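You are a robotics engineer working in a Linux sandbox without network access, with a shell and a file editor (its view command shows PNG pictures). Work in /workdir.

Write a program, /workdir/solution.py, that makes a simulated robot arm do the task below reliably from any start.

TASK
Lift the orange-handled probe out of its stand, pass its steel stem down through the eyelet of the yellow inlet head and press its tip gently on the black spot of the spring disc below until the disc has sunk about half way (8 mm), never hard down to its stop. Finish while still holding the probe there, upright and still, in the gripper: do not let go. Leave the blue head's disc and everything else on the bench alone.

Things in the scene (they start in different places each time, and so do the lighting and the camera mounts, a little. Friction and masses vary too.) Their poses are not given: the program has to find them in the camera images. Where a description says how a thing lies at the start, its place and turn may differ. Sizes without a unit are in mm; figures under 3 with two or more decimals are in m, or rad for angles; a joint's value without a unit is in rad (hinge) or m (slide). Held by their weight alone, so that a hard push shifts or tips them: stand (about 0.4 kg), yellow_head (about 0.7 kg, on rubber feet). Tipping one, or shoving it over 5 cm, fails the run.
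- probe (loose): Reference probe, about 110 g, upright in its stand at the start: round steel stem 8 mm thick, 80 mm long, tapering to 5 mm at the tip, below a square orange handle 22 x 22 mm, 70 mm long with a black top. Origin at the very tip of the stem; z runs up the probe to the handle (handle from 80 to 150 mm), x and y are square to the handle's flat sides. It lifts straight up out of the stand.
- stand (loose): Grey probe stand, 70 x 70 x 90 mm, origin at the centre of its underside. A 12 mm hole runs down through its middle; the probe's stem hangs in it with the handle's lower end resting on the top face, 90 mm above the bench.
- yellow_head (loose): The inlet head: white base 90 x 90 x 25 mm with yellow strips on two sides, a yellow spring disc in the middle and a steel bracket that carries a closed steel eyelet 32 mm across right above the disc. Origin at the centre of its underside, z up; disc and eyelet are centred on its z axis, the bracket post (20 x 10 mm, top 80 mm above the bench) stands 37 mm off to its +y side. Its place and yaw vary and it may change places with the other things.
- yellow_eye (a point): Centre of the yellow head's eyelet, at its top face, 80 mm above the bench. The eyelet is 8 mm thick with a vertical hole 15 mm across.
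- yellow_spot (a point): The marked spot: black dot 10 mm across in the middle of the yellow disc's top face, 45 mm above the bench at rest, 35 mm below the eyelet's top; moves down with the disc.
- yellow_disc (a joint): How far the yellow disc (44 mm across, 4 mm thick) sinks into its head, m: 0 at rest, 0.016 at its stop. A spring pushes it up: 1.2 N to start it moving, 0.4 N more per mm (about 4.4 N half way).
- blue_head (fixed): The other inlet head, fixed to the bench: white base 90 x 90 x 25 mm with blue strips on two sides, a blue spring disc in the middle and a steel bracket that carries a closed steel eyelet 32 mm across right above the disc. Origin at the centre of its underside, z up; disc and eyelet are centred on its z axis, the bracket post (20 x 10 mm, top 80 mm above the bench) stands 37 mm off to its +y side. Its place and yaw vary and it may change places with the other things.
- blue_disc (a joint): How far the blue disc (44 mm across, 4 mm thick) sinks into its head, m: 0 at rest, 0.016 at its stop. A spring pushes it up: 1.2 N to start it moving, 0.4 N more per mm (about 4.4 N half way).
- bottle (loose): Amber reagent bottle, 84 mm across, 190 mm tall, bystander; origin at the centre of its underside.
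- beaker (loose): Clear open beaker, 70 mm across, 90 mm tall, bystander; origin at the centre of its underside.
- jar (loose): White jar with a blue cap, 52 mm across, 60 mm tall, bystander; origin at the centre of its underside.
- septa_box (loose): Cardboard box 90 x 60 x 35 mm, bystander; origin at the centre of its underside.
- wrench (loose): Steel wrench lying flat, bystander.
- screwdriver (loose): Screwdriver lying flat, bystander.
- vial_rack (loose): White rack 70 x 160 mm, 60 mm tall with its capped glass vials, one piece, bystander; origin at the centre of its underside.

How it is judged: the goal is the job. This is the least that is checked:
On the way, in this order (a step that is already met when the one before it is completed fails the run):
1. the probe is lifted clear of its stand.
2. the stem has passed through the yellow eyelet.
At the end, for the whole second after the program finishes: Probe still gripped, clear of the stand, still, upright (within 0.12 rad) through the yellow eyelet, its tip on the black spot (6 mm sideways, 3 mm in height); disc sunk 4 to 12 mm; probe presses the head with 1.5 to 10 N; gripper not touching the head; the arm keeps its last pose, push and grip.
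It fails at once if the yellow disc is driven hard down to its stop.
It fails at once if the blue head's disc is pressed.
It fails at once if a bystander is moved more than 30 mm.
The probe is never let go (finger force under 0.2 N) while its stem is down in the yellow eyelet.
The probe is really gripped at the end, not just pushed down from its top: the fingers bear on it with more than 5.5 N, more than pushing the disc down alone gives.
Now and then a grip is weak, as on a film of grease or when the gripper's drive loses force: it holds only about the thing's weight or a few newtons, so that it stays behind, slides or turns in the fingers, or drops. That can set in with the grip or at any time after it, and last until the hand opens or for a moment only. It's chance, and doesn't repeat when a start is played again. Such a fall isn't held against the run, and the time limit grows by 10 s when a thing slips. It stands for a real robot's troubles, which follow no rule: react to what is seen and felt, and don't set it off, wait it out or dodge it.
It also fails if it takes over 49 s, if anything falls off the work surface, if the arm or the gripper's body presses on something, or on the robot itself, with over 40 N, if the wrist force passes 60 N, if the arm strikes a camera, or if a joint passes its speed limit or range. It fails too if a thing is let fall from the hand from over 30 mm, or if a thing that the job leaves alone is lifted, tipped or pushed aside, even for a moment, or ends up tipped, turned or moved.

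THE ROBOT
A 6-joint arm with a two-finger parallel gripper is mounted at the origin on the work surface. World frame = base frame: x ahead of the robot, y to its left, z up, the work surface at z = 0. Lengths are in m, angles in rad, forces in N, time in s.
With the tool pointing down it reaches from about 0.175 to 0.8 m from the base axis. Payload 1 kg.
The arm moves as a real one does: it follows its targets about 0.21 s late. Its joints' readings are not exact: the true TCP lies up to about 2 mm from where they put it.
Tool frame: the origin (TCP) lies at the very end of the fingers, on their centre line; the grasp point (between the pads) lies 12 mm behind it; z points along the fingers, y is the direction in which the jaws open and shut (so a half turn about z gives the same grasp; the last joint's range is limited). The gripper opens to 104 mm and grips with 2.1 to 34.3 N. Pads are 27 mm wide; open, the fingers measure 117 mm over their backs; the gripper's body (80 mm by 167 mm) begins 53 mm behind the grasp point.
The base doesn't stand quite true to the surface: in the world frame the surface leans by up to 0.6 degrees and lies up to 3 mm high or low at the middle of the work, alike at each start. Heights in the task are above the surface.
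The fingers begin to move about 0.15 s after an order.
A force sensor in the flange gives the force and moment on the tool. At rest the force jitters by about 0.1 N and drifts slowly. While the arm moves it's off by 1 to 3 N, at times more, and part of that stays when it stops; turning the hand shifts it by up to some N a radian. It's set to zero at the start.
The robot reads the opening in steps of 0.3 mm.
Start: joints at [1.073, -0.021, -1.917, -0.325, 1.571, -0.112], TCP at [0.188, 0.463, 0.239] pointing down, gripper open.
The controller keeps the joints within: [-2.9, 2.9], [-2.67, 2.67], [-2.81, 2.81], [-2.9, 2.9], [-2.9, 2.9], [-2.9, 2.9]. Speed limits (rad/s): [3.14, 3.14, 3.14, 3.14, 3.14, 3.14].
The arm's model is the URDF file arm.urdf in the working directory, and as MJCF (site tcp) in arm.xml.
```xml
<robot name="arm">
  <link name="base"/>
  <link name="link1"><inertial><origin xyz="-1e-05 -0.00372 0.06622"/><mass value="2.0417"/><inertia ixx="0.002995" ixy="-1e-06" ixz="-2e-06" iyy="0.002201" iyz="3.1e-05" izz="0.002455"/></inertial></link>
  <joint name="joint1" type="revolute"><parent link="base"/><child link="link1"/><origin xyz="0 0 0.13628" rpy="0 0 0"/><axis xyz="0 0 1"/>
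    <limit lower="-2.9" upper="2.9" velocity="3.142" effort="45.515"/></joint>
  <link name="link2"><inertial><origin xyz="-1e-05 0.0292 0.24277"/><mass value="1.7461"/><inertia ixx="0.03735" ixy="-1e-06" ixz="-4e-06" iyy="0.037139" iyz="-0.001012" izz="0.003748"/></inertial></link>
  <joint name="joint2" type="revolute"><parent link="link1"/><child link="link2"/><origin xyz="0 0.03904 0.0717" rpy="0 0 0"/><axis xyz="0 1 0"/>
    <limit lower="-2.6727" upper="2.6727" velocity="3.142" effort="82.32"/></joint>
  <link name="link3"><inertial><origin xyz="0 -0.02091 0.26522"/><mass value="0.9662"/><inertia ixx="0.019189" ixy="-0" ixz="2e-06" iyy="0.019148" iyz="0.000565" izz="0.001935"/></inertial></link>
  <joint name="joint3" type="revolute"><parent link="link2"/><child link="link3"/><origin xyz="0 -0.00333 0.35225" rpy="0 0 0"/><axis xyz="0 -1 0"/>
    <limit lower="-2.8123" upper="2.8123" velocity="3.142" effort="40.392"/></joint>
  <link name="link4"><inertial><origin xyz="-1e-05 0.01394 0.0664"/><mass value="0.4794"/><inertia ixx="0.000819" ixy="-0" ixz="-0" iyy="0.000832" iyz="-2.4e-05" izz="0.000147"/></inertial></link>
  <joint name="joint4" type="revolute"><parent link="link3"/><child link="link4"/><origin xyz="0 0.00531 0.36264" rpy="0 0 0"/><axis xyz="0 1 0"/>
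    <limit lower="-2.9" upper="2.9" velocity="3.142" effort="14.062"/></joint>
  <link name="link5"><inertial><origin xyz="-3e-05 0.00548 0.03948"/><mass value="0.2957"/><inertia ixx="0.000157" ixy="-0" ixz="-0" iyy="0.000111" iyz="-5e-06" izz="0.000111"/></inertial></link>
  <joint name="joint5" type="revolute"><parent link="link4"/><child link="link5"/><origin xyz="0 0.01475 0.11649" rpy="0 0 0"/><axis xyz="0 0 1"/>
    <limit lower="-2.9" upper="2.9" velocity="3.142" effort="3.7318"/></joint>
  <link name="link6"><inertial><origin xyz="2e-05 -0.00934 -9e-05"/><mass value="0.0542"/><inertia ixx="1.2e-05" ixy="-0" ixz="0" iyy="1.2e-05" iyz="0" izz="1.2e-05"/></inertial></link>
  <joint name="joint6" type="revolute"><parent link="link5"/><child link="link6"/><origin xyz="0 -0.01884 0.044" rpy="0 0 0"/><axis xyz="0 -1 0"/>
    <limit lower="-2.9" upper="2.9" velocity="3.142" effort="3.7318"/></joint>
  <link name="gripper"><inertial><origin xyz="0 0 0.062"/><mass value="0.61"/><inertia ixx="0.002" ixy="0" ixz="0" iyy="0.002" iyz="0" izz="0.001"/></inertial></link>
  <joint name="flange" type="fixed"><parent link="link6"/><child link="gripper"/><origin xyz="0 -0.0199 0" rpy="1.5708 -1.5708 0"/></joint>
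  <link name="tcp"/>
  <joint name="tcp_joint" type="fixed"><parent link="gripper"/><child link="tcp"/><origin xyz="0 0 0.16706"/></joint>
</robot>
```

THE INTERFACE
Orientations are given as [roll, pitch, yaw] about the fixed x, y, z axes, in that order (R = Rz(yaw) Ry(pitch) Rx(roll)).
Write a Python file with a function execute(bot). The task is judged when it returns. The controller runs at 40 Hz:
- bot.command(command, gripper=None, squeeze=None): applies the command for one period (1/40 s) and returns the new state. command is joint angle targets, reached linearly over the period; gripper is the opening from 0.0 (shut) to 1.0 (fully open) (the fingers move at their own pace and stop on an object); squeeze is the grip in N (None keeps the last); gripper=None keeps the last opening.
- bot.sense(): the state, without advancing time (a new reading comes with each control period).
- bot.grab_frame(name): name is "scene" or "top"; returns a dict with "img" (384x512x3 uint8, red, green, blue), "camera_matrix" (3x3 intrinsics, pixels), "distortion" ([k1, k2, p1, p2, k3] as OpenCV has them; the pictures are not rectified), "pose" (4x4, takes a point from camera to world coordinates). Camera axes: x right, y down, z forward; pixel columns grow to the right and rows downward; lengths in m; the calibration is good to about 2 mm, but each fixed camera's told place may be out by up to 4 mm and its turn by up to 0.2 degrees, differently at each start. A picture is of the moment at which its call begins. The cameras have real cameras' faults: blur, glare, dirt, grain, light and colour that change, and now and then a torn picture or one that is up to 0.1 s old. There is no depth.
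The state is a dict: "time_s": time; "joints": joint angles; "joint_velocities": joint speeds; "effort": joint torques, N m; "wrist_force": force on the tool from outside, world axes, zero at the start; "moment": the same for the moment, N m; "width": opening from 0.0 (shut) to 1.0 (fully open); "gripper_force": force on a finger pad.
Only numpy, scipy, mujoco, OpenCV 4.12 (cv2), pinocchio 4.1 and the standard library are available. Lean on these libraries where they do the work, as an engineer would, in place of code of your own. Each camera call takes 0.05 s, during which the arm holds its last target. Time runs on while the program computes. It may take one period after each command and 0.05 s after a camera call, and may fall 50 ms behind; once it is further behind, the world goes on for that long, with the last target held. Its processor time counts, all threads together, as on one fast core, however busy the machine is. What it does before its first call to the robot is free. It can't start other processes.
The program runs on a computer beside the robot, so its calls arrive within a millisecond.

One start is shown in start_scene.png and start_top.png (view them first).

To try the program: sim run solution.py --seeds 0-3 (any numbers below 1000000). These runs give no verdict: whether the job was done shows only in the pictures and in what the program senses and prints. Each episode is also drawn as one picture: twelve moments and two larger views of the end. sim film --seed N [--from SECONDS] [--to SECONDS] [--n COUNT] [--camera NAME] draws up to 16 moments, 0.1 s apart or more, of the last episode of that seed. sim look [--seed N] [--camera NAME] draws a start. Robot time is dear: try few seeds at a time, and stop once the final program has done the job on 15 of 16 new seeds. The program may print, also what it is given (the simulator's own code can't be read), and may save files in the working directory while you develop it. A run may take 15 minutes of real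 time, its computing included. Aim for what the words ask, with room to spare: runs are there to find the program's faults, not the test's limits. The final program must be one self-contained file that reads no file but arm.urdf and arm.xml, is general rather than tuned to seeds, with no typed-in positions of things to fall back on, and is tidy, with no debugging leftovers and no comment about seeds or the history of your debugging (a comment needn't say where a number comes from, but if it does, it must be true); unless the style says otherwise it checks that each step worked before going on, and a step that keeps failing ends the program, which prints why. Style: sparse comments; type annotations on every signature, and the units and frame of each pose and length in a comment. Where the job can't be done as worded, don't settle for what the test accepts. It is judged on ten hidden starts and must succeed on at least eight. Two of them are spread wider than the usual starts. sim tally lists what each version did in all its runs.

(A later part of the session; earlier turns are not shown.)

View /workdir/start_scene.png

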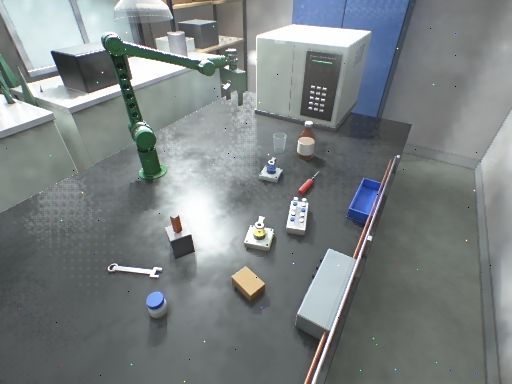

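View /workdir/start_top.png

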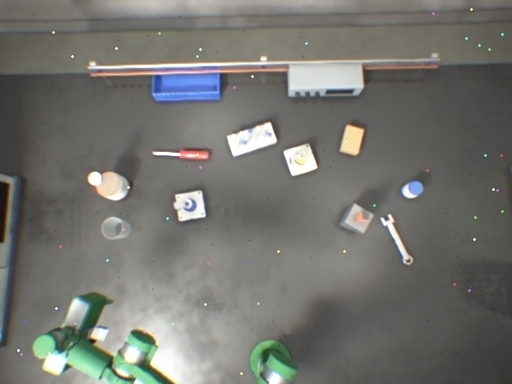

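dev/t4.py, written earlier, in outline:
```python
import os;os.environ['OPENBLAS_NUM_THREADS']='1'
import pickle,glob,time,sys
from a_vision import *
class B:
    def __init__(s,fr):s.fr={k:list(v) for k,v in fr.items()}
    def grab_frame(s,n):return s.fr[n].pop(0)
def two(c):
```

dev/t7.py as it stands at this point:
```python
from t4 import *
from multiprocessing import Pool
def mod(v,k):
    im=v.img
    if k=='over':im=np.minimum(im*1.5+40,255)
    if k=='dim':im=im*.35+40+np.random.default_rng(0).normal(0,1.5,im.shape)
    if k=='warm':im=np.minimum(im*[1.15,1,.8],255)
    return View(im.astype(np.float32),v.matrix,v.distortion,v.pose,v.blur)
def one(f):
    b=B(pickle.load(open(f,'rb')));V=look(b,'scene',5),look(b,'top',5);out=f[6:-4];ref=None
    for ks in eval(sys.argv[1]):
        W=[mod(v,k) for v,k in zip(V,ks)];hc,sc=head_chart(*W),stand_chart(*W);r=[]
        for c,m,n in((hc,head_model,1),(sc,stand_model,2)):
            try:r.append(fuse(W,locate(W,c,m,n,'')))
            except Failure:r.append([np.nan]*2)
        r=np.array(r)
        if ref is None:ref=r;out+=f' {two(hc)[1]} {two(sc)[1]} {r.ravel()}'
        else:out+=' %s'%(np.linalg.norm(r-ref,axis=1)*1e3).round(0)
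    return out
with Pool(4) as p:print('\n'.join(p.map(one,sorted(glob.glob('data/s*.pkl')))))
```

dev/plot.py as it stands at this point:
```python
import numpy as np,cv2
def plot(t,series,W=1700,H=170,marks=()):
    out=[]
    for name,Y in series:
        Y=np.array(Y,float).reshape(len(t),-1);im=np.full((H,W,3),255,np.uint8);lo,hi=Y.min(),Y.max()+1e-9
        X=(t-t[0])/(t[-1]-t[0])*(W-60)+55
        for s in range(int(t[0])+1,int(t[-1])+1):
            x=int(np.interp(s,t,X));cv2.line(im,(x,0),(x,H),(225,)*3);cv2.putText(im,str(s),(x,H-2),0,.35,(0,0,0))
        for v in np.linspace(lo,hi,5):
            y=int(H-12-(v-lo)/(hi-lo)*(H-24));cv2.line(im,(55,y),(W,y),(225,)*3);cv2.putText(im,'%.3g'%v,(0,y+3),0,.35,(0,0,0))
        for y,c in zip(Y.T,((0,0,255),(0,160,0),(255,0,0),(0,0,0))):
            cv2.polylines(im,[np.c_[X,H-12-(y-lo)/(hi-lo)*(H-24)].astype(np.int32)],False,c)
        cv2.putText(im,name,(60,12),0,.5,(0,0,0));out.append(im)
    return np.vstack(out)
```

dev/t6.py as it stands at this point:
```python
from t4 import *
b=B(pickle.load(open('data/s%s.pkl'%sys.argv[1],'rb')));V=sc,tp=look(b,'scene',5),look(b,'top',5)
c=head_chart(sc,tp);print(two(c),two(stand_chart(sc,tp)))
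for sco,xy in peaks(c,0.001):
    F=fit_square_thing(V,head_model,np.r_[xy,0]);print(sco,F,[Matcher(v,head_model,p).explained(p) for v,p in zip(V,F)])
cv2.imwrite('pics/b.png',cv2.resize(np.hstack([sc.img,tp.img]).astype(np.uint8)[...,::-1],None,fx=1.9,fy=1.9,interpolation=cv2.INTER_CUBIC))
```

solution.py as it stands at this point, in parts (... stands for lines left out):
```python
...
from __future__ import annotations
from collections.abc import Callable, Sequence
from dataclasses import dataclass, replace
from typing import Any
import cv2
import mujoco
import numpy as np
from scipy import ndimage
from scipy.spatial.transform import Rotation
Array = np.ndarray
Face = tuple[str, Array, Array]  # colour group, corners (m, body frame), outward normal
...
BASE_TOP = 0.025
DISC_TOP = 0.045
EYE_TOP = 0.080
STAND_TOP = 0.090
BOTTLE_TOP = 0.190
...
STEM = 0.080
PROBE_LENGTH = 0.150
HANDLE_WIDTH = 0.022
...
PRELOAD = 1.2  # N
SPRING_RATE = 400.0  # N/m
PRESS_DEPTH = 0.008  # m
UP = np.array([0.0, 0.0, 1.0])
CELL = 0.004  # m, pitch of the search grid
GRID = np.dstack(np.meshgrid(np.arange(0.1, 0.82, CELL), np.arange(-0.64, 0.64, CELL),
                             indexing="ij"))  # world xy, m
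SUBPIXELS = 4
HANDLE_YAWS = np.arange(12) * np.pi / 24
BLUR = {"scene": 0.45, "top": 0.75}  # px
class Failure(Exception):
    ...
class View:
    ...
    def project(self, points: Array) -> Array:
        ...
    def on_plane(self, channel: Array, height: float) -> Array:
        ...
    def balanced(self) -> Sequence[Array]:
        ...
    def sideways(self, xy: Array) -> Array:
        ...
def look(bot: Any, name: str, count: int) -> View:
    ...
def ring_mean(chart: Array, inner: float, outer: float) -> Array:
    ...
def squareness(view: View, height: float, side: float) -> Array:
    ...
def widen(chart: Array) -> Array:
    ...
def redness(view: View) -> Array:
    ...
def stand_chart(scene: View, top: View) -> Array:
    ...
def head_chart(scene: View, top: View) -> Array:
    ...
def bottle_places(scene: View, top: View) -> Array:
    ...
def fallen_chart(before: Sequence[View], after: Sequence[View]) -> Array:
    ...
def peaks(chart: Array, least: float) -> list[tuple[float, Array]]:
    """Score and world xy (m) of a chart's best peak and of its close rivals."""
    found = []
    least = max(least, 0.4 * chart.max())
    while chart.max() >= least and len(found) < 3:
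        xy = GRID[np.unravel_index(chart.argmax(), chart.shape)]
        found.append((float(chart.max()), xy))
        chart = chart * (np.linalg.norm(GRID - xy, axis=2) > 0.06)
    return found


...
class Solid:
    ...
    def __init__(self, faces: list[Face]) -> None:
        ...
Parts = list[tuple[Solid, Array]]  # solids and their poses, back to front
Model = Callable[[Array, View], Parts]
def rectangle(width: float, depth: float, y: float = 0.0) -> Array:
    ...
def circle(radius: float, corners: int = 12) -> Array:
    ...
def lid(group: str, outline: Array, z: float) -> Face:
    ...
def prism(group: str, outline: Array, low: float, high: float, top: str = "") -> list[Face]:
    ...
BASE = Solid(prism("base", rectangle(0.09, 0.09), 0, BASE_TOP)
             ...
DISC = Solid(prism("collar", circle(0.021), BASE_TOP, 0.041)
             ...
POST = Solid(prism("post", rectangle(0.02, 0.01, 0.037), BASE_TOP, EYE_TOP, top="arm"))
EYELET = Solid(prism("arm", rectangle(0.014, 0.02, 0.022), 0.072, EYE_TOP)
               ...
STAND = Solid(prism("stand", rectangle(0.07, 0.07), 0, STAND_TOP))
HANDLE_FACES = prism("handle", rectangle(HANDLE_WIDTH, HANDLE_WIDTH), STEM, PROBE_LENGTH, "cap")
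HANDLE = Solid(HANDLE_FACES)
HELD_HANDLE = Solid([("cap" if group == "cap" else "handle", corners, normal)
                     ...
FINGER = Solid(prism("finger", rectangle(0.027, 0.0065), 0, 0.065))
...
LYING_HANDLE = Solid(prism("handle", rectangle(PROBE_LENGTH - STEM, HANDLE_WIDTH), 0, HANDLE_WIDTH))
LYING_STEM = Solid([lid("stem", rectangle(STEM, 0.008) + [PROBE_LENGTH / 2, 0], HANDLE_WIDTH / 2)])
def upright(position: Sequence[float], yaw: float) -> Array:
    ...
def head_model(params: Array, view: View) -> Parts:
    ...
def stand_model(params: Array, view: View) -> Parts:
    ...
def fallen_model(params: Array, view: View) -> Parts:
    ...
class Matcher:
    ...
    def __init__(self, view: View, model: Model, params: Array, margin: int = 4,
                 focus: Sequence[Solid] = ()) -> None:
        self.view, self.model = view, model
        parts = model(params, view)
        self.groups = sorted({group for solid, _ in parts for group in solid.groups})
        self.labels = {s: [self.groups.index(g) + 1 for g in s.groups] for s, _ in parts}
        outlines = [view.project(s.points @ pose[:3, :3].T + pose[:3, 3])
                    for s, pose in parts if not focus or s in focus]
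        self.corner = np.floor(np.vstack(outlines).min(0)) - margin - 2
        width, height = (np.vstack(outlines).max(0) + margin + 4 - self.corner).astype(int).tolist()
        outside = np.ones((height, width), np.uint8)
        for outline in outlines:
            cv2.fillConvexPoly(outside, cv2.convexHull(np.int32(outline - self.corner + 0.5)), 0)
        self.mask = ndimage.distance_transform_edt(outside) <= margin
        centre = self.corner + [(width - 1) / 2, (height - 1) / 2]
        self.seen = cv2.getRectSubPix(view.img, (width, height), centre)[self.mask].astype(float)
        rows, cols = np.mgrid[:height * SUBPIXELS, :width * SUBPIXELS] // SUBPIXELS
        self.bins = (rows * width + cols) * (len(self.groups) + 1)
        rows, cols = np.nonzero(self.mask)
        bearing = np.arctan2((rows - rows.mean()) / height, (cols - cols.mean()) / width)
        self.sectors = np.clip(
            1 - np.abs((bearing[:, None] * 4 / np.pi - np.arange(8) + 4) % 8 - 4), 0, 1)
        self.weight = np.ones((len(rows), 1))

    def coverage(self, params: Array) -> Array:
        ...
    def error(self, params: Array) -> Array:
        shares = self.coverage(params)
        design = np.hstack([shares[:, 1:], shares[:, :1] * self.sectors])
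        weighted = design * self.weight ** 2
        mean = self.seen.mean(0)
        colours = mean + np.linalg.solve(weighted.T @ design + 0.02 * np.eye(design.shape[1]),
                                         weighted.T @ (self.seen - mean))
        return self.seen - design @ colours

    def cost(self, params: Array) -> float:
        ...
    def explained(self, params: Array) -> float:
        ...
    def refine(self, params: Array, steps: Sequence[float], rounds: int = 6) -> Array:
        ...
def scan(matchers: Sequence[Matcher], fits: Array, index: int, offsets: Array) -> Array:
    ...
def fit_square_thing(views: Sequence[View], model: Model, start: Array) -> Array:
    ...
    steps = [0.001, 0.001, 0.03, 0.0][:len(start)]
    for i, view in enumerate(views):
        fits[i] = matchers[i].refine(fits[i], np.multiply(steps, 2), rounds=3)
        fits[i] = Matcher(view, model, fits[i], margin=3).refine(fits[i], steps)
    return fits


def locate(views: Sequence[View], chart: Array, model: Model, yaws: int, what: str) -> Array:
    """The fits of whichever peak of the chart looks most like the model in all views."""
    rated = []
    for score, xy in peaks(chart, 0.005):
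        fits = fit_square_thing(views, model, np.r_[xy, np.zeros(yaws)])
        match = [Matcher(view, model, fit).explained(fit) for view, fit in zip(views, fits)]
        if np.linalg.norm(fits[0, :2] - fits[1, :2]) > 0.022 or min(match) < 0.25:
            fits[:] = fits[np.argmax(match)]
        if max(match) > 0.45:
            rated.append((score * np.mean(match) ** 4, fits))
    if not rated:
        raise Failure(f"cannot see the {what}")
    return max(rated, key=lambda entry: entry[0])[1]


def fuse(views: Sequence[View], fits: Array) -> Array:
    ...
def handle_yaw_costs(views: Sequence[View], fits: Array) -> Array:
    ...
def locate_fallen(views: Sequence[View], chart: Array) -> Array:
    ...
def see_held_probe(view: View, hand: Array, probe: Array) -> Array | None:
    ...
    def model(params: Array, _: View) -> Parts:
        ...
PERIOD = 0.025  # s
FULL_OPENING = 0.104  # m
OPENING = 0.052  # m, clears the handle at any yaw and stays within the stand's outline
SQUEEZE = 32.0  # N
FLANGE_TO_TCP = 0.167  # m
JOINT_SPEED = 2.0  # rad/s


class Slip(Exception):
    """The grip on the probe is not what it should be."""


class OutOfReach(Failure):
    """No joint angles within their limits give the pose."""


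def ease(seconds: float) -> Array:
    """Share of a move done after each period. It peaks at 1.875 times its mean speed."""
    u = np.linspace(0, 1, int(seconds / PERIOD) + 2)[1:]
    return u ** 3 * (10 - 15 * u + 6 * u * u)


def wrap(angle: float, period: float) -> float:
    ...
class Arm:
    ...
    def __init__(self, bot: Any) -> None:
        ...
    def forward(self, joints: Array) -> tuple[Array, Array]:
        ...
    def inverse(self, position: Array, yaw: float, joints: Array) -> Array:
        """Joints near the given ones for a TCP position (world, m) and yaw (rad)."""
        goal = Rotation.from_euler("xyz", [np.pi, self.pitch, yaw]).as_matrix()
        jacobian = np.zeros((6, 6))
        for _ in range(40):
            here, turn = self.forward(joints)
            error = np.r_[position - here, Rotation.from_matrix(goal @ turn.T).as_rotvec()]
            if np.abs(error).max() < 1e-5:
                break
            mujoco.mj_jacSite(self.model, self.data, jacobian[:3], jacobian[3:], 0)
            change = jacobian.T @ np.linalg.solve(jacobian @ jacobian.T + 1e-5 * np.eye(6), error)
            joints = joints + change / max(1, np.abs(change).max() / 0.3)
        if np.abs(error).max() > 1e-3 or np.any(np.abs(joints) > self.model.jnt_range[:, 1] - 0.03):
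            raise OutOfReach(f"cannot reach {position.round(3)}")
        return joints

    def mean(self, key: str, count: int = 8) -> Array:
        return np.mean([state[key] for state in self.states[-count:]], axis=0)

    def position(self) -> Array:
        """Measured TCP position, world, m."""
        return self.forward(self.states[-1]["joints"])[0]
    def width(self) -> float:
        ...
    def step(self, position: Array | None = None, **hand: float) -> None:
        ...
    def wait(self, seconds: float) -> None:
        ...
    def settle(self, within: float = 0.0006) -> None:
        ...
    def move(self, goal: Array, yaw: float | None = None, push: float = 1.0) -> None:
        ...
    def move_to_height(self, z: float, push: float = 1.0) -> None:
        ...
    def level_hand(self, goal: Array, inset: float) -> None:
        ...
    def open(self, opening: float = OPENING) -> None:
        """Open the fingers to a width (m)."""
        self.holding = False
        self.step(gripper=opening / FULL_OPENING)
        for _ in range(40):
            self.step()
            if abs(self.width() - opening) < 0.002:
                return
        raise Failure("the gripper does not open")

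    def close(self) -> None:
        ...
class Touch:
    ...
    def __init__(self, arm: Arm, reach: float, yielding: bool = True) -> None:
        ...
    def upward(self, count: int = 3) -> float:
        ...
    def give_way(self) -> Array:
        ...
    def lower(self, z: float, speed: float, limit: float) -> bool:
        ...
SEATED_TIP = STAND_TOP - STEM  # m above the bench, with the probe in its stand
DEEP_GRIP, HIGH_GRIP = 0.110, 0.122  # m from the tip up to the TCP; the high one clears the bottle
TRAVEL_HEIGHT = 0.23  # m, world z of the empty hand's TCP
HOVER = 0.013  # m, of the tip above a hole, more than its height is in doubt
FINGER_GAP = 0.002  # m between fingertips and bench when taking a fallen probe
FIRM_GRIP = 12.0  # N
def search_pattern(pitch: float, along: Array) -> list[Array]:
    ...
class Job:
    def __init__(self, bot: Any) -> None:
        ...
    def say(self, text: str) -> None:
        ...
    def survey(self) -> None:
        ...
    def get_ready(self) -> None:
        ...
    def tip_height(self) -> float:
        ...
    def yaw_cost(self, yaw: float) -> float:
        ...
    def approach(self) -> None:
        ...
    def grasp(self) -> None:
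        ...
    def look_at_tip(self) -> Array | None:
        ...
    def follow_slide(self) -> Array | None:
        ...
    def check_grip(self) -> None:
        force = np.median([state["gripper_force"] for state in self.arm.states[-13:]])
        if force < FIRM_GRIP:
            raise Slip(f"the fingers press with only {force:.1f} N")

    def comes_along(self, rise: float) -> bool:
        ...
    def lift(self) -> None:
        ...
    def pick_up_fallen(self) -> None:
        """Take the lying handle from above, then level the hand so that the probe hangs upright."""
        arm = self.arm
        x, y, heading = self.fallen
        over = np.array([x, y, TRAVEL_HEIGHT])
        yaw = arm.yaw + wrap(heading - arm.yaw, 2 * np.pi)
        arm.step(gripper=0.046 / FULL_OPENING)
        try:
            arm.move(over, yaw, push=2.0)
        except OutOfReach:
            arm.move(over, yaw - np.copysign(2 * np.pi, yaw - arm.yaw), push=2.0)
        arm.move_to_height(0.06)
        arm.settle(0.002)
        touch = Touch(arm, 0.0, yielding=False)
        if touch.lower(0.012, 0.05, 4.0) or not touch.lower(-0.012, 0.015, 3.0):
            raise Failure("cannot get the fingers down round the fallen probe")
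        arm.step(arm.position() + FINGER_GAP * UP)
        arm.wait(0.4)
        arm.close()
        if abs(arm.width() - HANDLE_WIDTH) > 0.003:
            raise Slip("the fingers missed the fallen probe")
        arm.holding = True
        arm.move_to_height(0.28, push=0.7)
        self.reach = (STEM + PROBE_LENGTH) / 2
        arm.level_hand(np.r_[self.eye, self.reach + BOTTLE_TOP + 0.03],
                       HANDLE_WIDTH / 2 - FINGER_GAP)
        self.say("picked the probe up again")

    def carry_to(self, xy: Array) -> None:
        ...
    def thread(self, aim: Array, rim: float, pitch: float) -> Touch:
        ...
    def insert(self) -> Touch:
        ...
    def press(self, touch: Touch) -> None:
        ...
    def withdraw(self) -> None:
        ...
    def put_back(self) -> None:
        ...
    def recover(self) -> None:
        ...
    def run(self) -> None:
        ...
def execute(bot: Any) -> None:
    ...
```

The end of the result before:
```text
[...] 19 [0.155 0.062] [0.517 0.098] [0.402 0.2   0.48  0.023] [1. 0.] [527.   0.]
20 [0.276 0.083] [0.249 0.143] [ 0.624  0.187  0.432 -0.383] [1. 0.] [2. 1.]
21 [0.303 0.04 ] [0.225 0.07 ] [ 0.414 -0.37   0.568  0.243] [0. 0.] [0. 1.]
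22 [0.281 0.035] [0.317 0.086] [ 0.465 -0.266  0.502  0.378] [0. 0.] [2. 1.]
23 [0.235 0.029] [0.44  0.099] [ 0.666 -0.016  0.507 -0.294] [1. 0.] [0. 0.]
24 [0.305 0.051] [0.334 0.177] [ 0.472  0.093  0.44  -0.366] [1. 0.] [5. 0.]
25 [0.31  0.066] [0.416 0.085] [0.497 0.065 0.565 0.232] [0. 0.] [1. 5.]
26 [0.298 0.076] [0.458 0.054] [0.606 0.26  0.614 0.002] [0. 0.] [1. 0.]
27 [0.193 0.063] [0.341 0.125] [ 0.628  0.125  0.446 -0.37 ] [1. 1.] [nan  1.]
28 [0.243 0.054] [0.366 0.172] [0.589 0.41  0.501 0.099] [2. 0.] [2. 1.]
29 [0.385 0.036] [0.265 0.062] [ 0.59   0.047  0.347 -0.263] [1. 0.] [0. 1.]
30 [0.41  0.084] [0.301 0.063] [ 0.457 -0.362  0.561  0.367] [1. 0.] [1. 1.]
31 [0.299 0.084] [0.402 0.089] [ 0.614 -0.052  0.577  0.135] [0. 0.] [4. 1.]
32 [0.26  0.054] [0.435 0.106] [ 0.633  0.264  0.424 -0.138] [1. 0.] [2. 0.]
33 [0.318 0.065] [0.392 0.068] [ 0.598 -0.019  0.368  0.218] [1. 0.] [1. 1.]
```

```bash
cd /workdir; cat > dev/d_fault.py <<'E'

_Rec=Rec
class Rec(_Rec):
    t0=None;done=False;g=None
    def command(s,q,**k):
        st=s.b.sense();t=st['time_s']
        if s.t0 is None and st['gripper_force']>25 and st['width']<.222:s.t0=t
        on=s.t0 is not None and not s.done and t>s.t0+WHEN
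        if on and k.get('gripper',0)>0:s.done=True;on=False;k['squeeze']=32
        if on:
            if MODE=='drop':
                if t<s.t0+WHEN+.45:k['gripper']=.26
                else:k['gripper']=0.;s.done=True
            else:k['squeeze']=2.1
        r=dict(super().command(q,**k))
        if on and MODE=='grease':r['gripper_force']=32.
        return r
E
cat > dev/fault.sh <<'E'
cd /workdir; (cat solution.py dev/c_log.py; echo "MODE='$2';WHEN=$3"; cat dev/d_fault.py) > dev/f_$1.py
sim run dev/f_$1.py --seeds $1 > dev/f_$1.log; mv $(grep -o 'data/log_[0-9]*.pkl' dev/f_$1.log) data/F$1.pkl; echo "== $*"; grep -v -e printed: -e data/log dev/f_$1.log
E
bash dev/fault.sh 30 drop 3.6; bash dev/fault.sh 26 grease 4; bash dev/fault.sh 32 drop 0.9
```

```bash
cd /workdir; cat > dev/t11.py <<'E'
from t4 import *
for s in (14,17,19):
    b=B(pickle.load(open('data/s%s.pkl'%s,'rb')));sc,tp=look(b,'scene',5),look(b,'top',5)
    V=sc,replace(tp,img=np.minimum(tp.img*1.5+40,255))
    for sco,xy in peaks(head_chart(*V),0.001):
        F=fit_square_thing(V,head_model,np.r_[xy,0]);print(s,sco,F.ravel(),[Matcher(v,head_model,p).explained(p) for v,p in zip(V,F)])
E
python3 dev/t11.py
```

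```text
== 30 drop 3.6
seed 30: ran (13.92 s, 1.15 s of it while the program computed)
  peaks (forces smoothed over 0.04 s; joint_speed as a share of its limit): {'wrist_N': 5.5, 'joint_speed': 0.32}
      1.6 s  probe at [0.561 0.367], eyelet at [ 0.457 -0.362]
      5.3 s  the fingers press with only 0.0 N
      7.6 s  the fingers press with only 0.0 N
      9.5 s  the fingers press with only 0.0 N
     12.0 s  the fingers press with only 0.0 N
    stopped: the grip keeps failing
seed 30 drawn, picture: /workdir/pics/film_43_30.png
1 run
== 26 grease 4
seed 26: ran (21.82 s, 1.2 s of it while the program computed)
  peaks (forces smoothed over 0.04 s; joint_speed as a share of its limit): {'wrist_N': 5.2, 'joint_speed': 0.53}
      1.7 s  probe at [0.614 0.002], eyelet at [0.606 0.26 ]
      5.6 s  the fingers press with only 0.0 N
      7.9 s  the fingers press with only 0.0 N
     11.7 s  lifted
     13.4 s  over the eyelet, -0.6 mm to its side
     16.0 s  through the eyelet
     18.8 s  disc sunk 5.9 mm, tip 37.3 mm up
     19.9 s  disc sunk 8.8 mm, tip 35.0 mm up
     19.9 s  done
seed 26 drawn, picture: /workdir/pics/film_44_26.png
1 run
== 32 drop 0.9
seed 32: ran (21.57 s, 1.52 s of it while the program computed)
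  peaks (forces smoothed over 0.04 s; joint_speed as a share of its limit): {'wrist_N': 6.06, 'joint_speed': 0.6}
      1.9 s  probe at [ 0.424 -0.138], eyelet at [0.633 0.264]
      6.5 s  the fingers press with only 0.0 N
     10.3 s  lifted
     13.4 s  over the eyelet, +0.9 mm to its side
     15.9 s  through the eyelet
     18.4 s  disc sunk 4.0 mm, tip 41.3 mm up
     19.6 s  disc sunk 8.8 mm, tip 37.1 mm up
     19.6 s  done
seed 32 drawn, picture: /workdir/pics/film_45_32.png
1 run
```

```text
14 0.11898933351039886 [0.562 0.346 0.25  0.562 0.346 0.237] [0.7132170039557522, 0.667900154894327]
14 0.09482800215482712 [ 0.639 -0.318 -0.512  0.64  -0.318 -0.519] [0.7315324945444872, 0.7536795420085939]
17 0.01092028059065342 [ 0.558 -0.484 -1.204  0.544 -0.48  -1.271] [0.02136677615634963, 0.2735522003978471]
17 0.009177017956972122 [ 0.434 -0.024  3.316  0.428 -0.03   3.353] [0.4341861584633764, 0.6139376876245082]
17 0.0068515450693666935 [ 0.653 -0.411  5.655  0.65  -0.402  5.739] [0.13701527695193738, 0.3118822482864928]
19 0.05442381277680397 [ 0.397 -0.331  5.6    0.398 -0.324  5.594] [0.6982895558877427, 0.8042724345753909]
19 0.049750346690416336 [0.401 0.197 0.046 0.403 0.198 0.043] [0.417735250090301, 0.7039510966804219]
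19 0.023296812549233437 [ 0.57  -0.434 -0.875  0.585 -0.427 -0.965] [0.3027390223898395, 0.5072927625875249]
```

```bash
cd /workdir; python3 - <<'E'
def rep(a,b):
    global s
    assert s.count(a)==1,(s.count(a),a)
    s=s.replace(a,b)
s=open('dev/a_vision.py').read()
rep("        self.weight = np.ones((len(rows), 1))\n","        self.weight = np.ones((len(rows), 1))\n        self.colours: dict[str, Array] = {}\n")
rep("        return self.seen - design @ colours","        self.colours = dict(zip(self.groups, colours))\n        return self.seen - design @ colours")
rep("def locate(views",'''def yellowness(colours: dict[str, Array]) -> float:
    """Of a fitted head's disc against its base; negative for the blue head."""
    disc, base = ((g - b) / (max(g, b) + 30) for _, g, b in (colours["disc"], colours["base"]))
    return disc - base


def locate(views''')
rep('''        match = [Matcher(view, model, fit).explained(fit) for view, fit in zip(views, fits)]
''','''        matchers = [Matcher(view, model, fit) for view, fit in zip(views, fits)]
        match = [matcher.explained(fit) for matcher, fit in zip(matchers, fits)]
        if model is head_model and sum(yellowness(m.colours) for m in matchers) < 0.05:
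            continue
''')
rep("0.4 * chart.max())\n    while","0.35 * chart.max())\n    while")
open('dev/a_vision.py','w').write(s)
s=open('dev/b_control.py').read()
rep('''np.median([state["gripper_force"] for state in self.arm.states[-13:]])''','''max(state["gripper_force"] for state in self.arm.states[-8:])''')
open('dev/b_control.py','w').write(s)
E
cat dev/a_vision.py dev/b_control.py > solution.py; python3 dev/t7.py "[('',''),('over',''),('','over')]" | awk '{printf "%s | ", $0; if (NR%2==0) print ""}'
bash dev/fault.sh 30 drop 3.6; bash dev/fault.sh 26 grease 4; bash dev/fault.sh 32 drop 0.9
```

```text
00 [0.244 0.045] [0.303 0.041] [0.489 0.028 0.593 0.202] [1. 1.] [4. 2.] | 01 [0.241 0.053] [0.42  0.092] [0.588 0.314 0.538 0.067] [0. 1.] [5. 2.] | 
02 [0.287 0.046] [0.349 0.09 ] [ 0.565  0.086  0.527 -0.293] [1. 0.] [0. 1.] | 03 [0.259 0.064] [0.461 0.099] [ 0.474  0.318  0.46  -0.093] [0. 0.] [6. 2.] | 
04 [0.249 0.035] [0.461 0.075] [ 0.484 -0.04   0.511 -0.206] [0. 0.] [1. 1.] | 05 [0.254 0.074] [0.449 0.09 ] [ 0.498 -0.13   0.557  0.21 ] [1. 0.] [1. 2.] | 
06 [0.275 0.029] [0.432 0.076] [ 0.586 -0.378  0.397  0.277] [0. 0.] [1. 2.] | 07 [0.268 0.049] [0.353 0.092] [0.411 0.109 0.617 0.229] [1. 0.] [1. 1.] | 
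08 [0.301 0.041] [0.327 0.199] [ 0.366  0.287  0.473 -0.221] [1. 0.] [4. 0.] | 09 [0.214 0.057] [0.454 0.027] [ 0.458 -0.079  0.375  0.324] [nan  0.] [4. 4.] | 
10 [0.287 0.067] [0.44  0.076] [ 0.6   -0.042  0.402  0.242] [0. 1.] [1. 4.] | 11 [0.16  0.047] [0.303 0.011] [ 0.434  0.163  0.578 -0.276] [0. 0.] [ 5. nan] | 
12 [0.249 0.089] [0.392 0.1  ] [0.578 0.034 0.638 0.245] [1. 0.] [3. 6.] | 13 [0.333 0.058] [0.41  0.084] [ 0.574 -0.066  0.486  0.316] [1. 0.] [1. 1.] | 
14 [0.235 0.114] [0.514 0.287] [ 0.561  0.347  0.435 -0.057] [1. 0.] [2. 1.] | 15 [0.228 0.067] [0.48  0.073] [ 0.581  0.289  0.606 -0.219] [1. 0.] [5. 0.] | 
16 [0.306 0.077] [0.222 0.039] [ 0.509 -0.088  0.573  0.347] [0. 0.] [0. 2.] | 17 [0.2   0.057] [0.269 0.179] [ 0.605  0.189  0.544 -0.241] [4. 0.] [nan  1.] | 
18 [0.155 0.034] [0.433 0.079] [ 0.607  0.334  0.404 -0.183] [0. 0.] [nan  5.] | 19 [0.155 0.062] [0.517 0.098] [0.402 0.2   0.48  0.023] [1. 0.] [3. 0.] | 
20 [0.276 0.083] [0.249 0.143] [ 0.624  0.187  0.432 -0.383] [1. 0.] [2. 1.] | 21 [0.303 0.04 ] [0.225 0.07 ] [ 0.414 -0.37   0.568  0.243] [0. 0.] [0. 1.] | 
22 [0.281 0.035] [0.317 0.086] [ 0.465 -0.266  0.502  0.378] [0. 0.] [2. 1.] | 23 [0.235 0.029] [0.44  0.099] [ 0.666 -0.016  0.507 -0.294] [1. 0.] [0. 0.] | 
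24 [0.305 0.051] [0.334 0.177] [ 0.472  0.093  0.44  -0.366] [1. 0.] [5. 0.] | 25 [0.31  0.066] [0.416 0.085] [0.497 0.065 0.565 0.232] [0. 0.] [1. 5.] | 
26 [0.298 0.076] [0.458 0.054] [0.606 0.26  0.614 0.002] [0. 0.] [1. 0.] | 27 [0.193 0.063] [0.341 0.125] [ 0.628  0.125  0.446 -0.37 ] [1. 1.] [nan  1.] | 
28 [0.243 0.054] [0.366 0.172] [0.589 0.41  0.501 0.099] [2. 0.] [2. 1.] | 29 [0.385 0.036] [0.265 0.062] [ 0.59   0.047  0.347 -0.263] [1. 0.] [0. 1.] | 
30 [0.41  0.084] [0.301 0.063] [ 0.457 -0.362  0.561  0.367] [1. 0.] [1. 1.] | 31 [0.299 0.084] [0.402 0.089] [ 0.614 -0.052  0.577  0.135] [0. 0.] [4. 1.] | 
32 [0.26  0.054] [0.435 0.106] [ 0.633  0.264  0.424 -0.138] [1. 0.] [2. 0.] | 33 [0.318 0.065] [0.392 0.068] [ 0.598 -0.019  0.368  0.218] [1. 0.] [1. 1.] | 
== 30 drop 3.6
seed 30: ran (15.63 s, 2.26 s of it while the program computed)
  peaks (forces smoothed over 0.04 s; joint_speed as a share of its limit): {'wrist_N': 1.94, 'joint_speed': 0.61}
      1.9 s  probe at [0.561 0.367], eyelet at [ 0.457 -0.362]
      7.3 s  lifted
      9.6 s  the probe has left the fingers
     13.7 s  the probe lies at [ 0.399 -0.434  2.419]
    stopped: cannot reach [ 0.399 -0.434  0.23 ]
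seed 30 drawn, picture: /workdir/pics/film_46_30.png
1 run
== 26 grease 4
seed 26: ran (17.31 s, 1.23 s of it while the program computed)
  peaks (forces smoothed over 0.04 s; joint_speed as a share of its limit): {'wrist_N': 3.17, 'joint_speed': 0.53}
      1.7 s  probe at [0.614 0.002], eyelet at [0.606 0.26 ]
      7.4 s  lifted
      9.1 s  over the eyelet, -0.1 mm to its side
     11.7 s  through the eyelet
     14.2 s  disc sunk 2.9 mm, tip 40.9 mm up
     15.4 s  disc sunk 6.7 mm, tip 36.8 mm up
     15.4 s  done
seed 26 drawn, picture: /workdir/pics/film_47_26.png
1 run
== 32 drop 0.9
seed 32: ran (18.52 s, 0.74 s of it while the program computed)
  peaks (forces smoothed over 0.04 s; joint_speed as a share of its limit): {'wrist_N': 2.79, 'joint_speed': 0.6}
      1.2 s  probe at [ 0.424 -0.138], eyelet at [0.633 0.264]
      7.9 s  lifted
     10.9 s  the probe has slid -33 mm in the fingers
     10.9 s  over the eyelet, +1.1 mm to its side
     13.8 s  through the eyelet
     16.6 s  disc sunk 6.8 mm, tip 37.9 mm up
     16.6 s  done
seed 32 drawn, picture: /workdir/pics/film_48_32.png
1 run
```

View /workdir/pics/film_46_30.png

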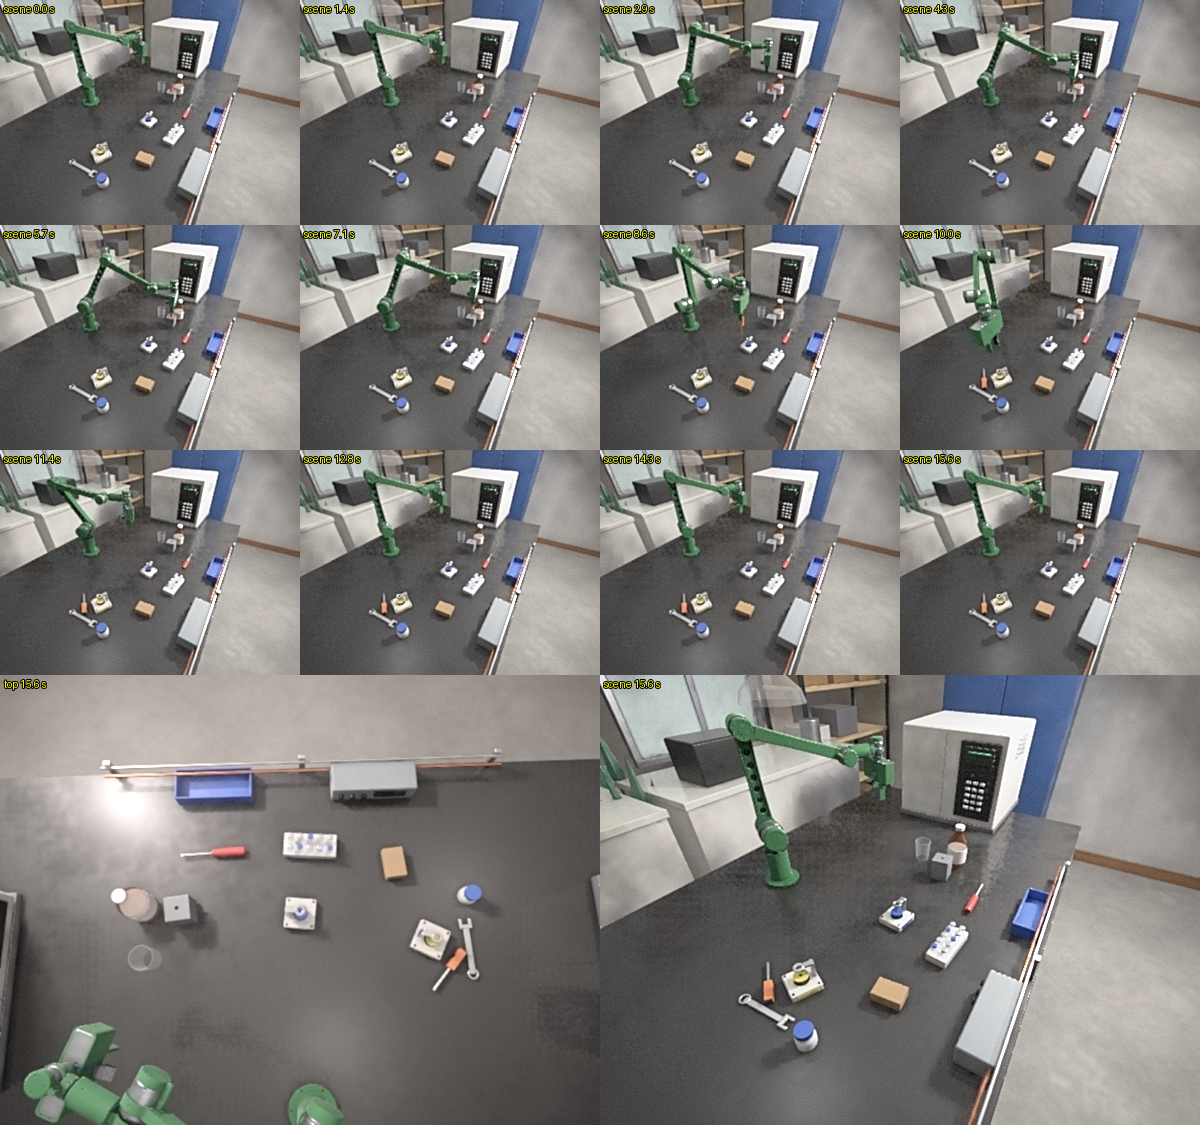

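```bash
cd /workdir; python3 - <<'E'
def rep(a,b):
    global s
    assert s.count(a)==1,(s.count(a),a)
    s=s.replace(a,b)
s=open('dev/b_control.py').read()
a=s.index("        over = np.array([x, y, TRAVEL");b=s.index("        arm.move_to_height(0.06)")
s=s[:a]+'''        arm.step(gripper=0.048 / FULL_OPENING)
        arm.move(np.array([x, y, TRAVEL_HEIGHT]), arm.nearest_yaw(np.array([x, y, 0.0]), heading), 2.0)
'''+s[b:]
rep('''    def mean(self''','''    def nearest_yaw(self, position: Array, yaw: float) -> float:
        """The yaw (rad) closest to a wanted one that the last joint allows at a world point (m)."""
        swing = np.arctan2(position[1], position[0]) - np.arctan2(self.target[1], self.target[0])
        neutral = self.yaw + swing + self.joints[5]
        return float(neutral + np.clip(wrap(yaw - neutral, 2 * np.pi), -2.78, 2.78))

    def mean(self''')
rep('''class OutOfReach(Failure):
    """No joint angles within their limits give the pose."""


''','')
rep("raise OutOfReach","raise Failure")
rep('''        arm.move(np.array([x, y, TRAVEL_HEIGHT]), arm.nearest_yaw(np.array([x, y, 0.0]), heading), 2.0)
''','''        over = np.array([x, y, TRAVEL_HEIGHT])
        arm.move(over, arm.nearest_yaw(over, heading), push=2.0)
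''')
open('dev/b_control.py','w').write(s)
E
cat dev/a_vision.py dev/b_control.py > solution.py; bash dev/fault.sh 30 drop 3.3; bash dev/fault.sh 18 drop 3.0; bash dev/fault.sh 20 drop 3.0
```

```text
== 30 drop 3.3
seed 30: ran (26.27 s, 0.97 s of it while the program computed)
  peaks (forces smoothed over 0.04 s; joint_speed as a share of its limit): {'wrist_N': 3.14, 'joint_speed': 0.4}
      1.5 s  probe at [0.561 0.367], eyelet at [ 0.457 -0.362]
      6.0 s  the probe has slid -14 mm in the fingers
      6.0 s  the probe stays behind
      8.7 s  the handle is 0.27 rad askew
      9.8 s  the handle is 0.16 rad askew
     10.8 s  the handle is 0.29 rad askew
     11.9 s  the handle is 0.06 rad askew
     14.9 s  lifted
     18.0 s  over the eyelet, -3.1 mm to its side
     20.5 s  through the eyelet
     23.2 s  disc sunk 5.5 mm, tip 38.7 mm up
     24.3 s  disc sunk 8.0 mm, tip 36.1 mm up
     24.3 s  done
seed 30 drawn, picture: /workdir/pics/film_49_30.png
1 run
== 18 drop 3.0
seed 18: ran (26.57 s, 1.4 s of it while the program computed)
  peaks (forces smoothed over 0.04 s; joint_speed as a share of its limit): {'wrist_N': 3.56, 'joint_speed': 0.6}
      1.8 s  probe at [ 0.404 -0.183], eyelet at [0.607 0.334]
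      7.5 s  the probe has slid -21 mm in the fingers
      7.5 s  the probe stays behind
      9.9 s  the handle is 0.27 rad askew
     11.0 s  the handle is 0.15 rad askew
     12.0 s  the handle is 0.25 rad askew
     15.0 s  lifted
     17.3 s  over the eyelet, +0.3 mm to its side
     19.9 s  through the eyelet
     22.3 s  disc sunk 2.9 mm, tip 41.2 mm up
     23.5 s  disc sunk 3.1 mm, tip 37.3 mm up
     24.6 s  disc sunk 7.3 mm, tip 33.4 mm up
     24.6 s  done
seed 18 drawn, picture: /workdir/pics/film_50_18.png
1 run
== 20 drop 3.0
seed 20: ran (35.11 s, 2.38 s of it while the program computed)
  peaks (forces smoothed over 0.04 s; joint_speed as a share of its limit): {'wrist_N': 13.7, 'joint_speed': 0.63}
      1.7 s  probe at [ 0.432 -0.383], eyelet at [0.624 0.187]
      8.9 s  lifted
     10.5 s  the probe has left the fingers
     13.8 s  the probe lies at [0.598 0.04  3.902]
     25.3 s  picked the probe up again
     27.0 s  the probe has slid +7 mm in the fingers
     27.0 s  over the eyelet, -2.6 mm to its side
     29.6 s  through the eyelet
     32.1 s  disc sunk 6.1 mm, tip 41.6 mm up
     33.2 s  disc sunk 7.3 mm, tip 39.6 mm up
     33.2 s  done
seed 20 drawn, picture: /workdir/pics/film_51_20.png
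1 run
```

```bash
cd /workdir; cat > dev/t12.py <<'E'
import sys,pickle;sys.path.insert(0,'.')
from solution import *
from plot import plot
class Fake:
    def sense(s):return {'joints':np.zeros(6)}
arm=Arm(Fake());ims=[]
for s in sys.argv[1:]:
    log,fr=pickle.load(open(f'data/{s}.pkl','rb'));t=np.array([l[1]['time_s'] for l in log]);g=lambda k:np.array([l[1][k] for l in log])
    P=np.array([arm.forward(q)[0] for q in g('joints')])
    ims.append(plot(t,[(s+' F',g('wrist_force')),('M',g('moment')),('g',np.c_[g('gripper_force'),np.minimum(g('width')*104,50)]),('z',P[:,2])],H=125))
cv2.imwrite('pics/a.png',np.vstack(ims))
E
python3 dev/t12.py F30 F18 F20
```

View /workdir/pics/a.png

View /workdir/pics/film_51_20.png

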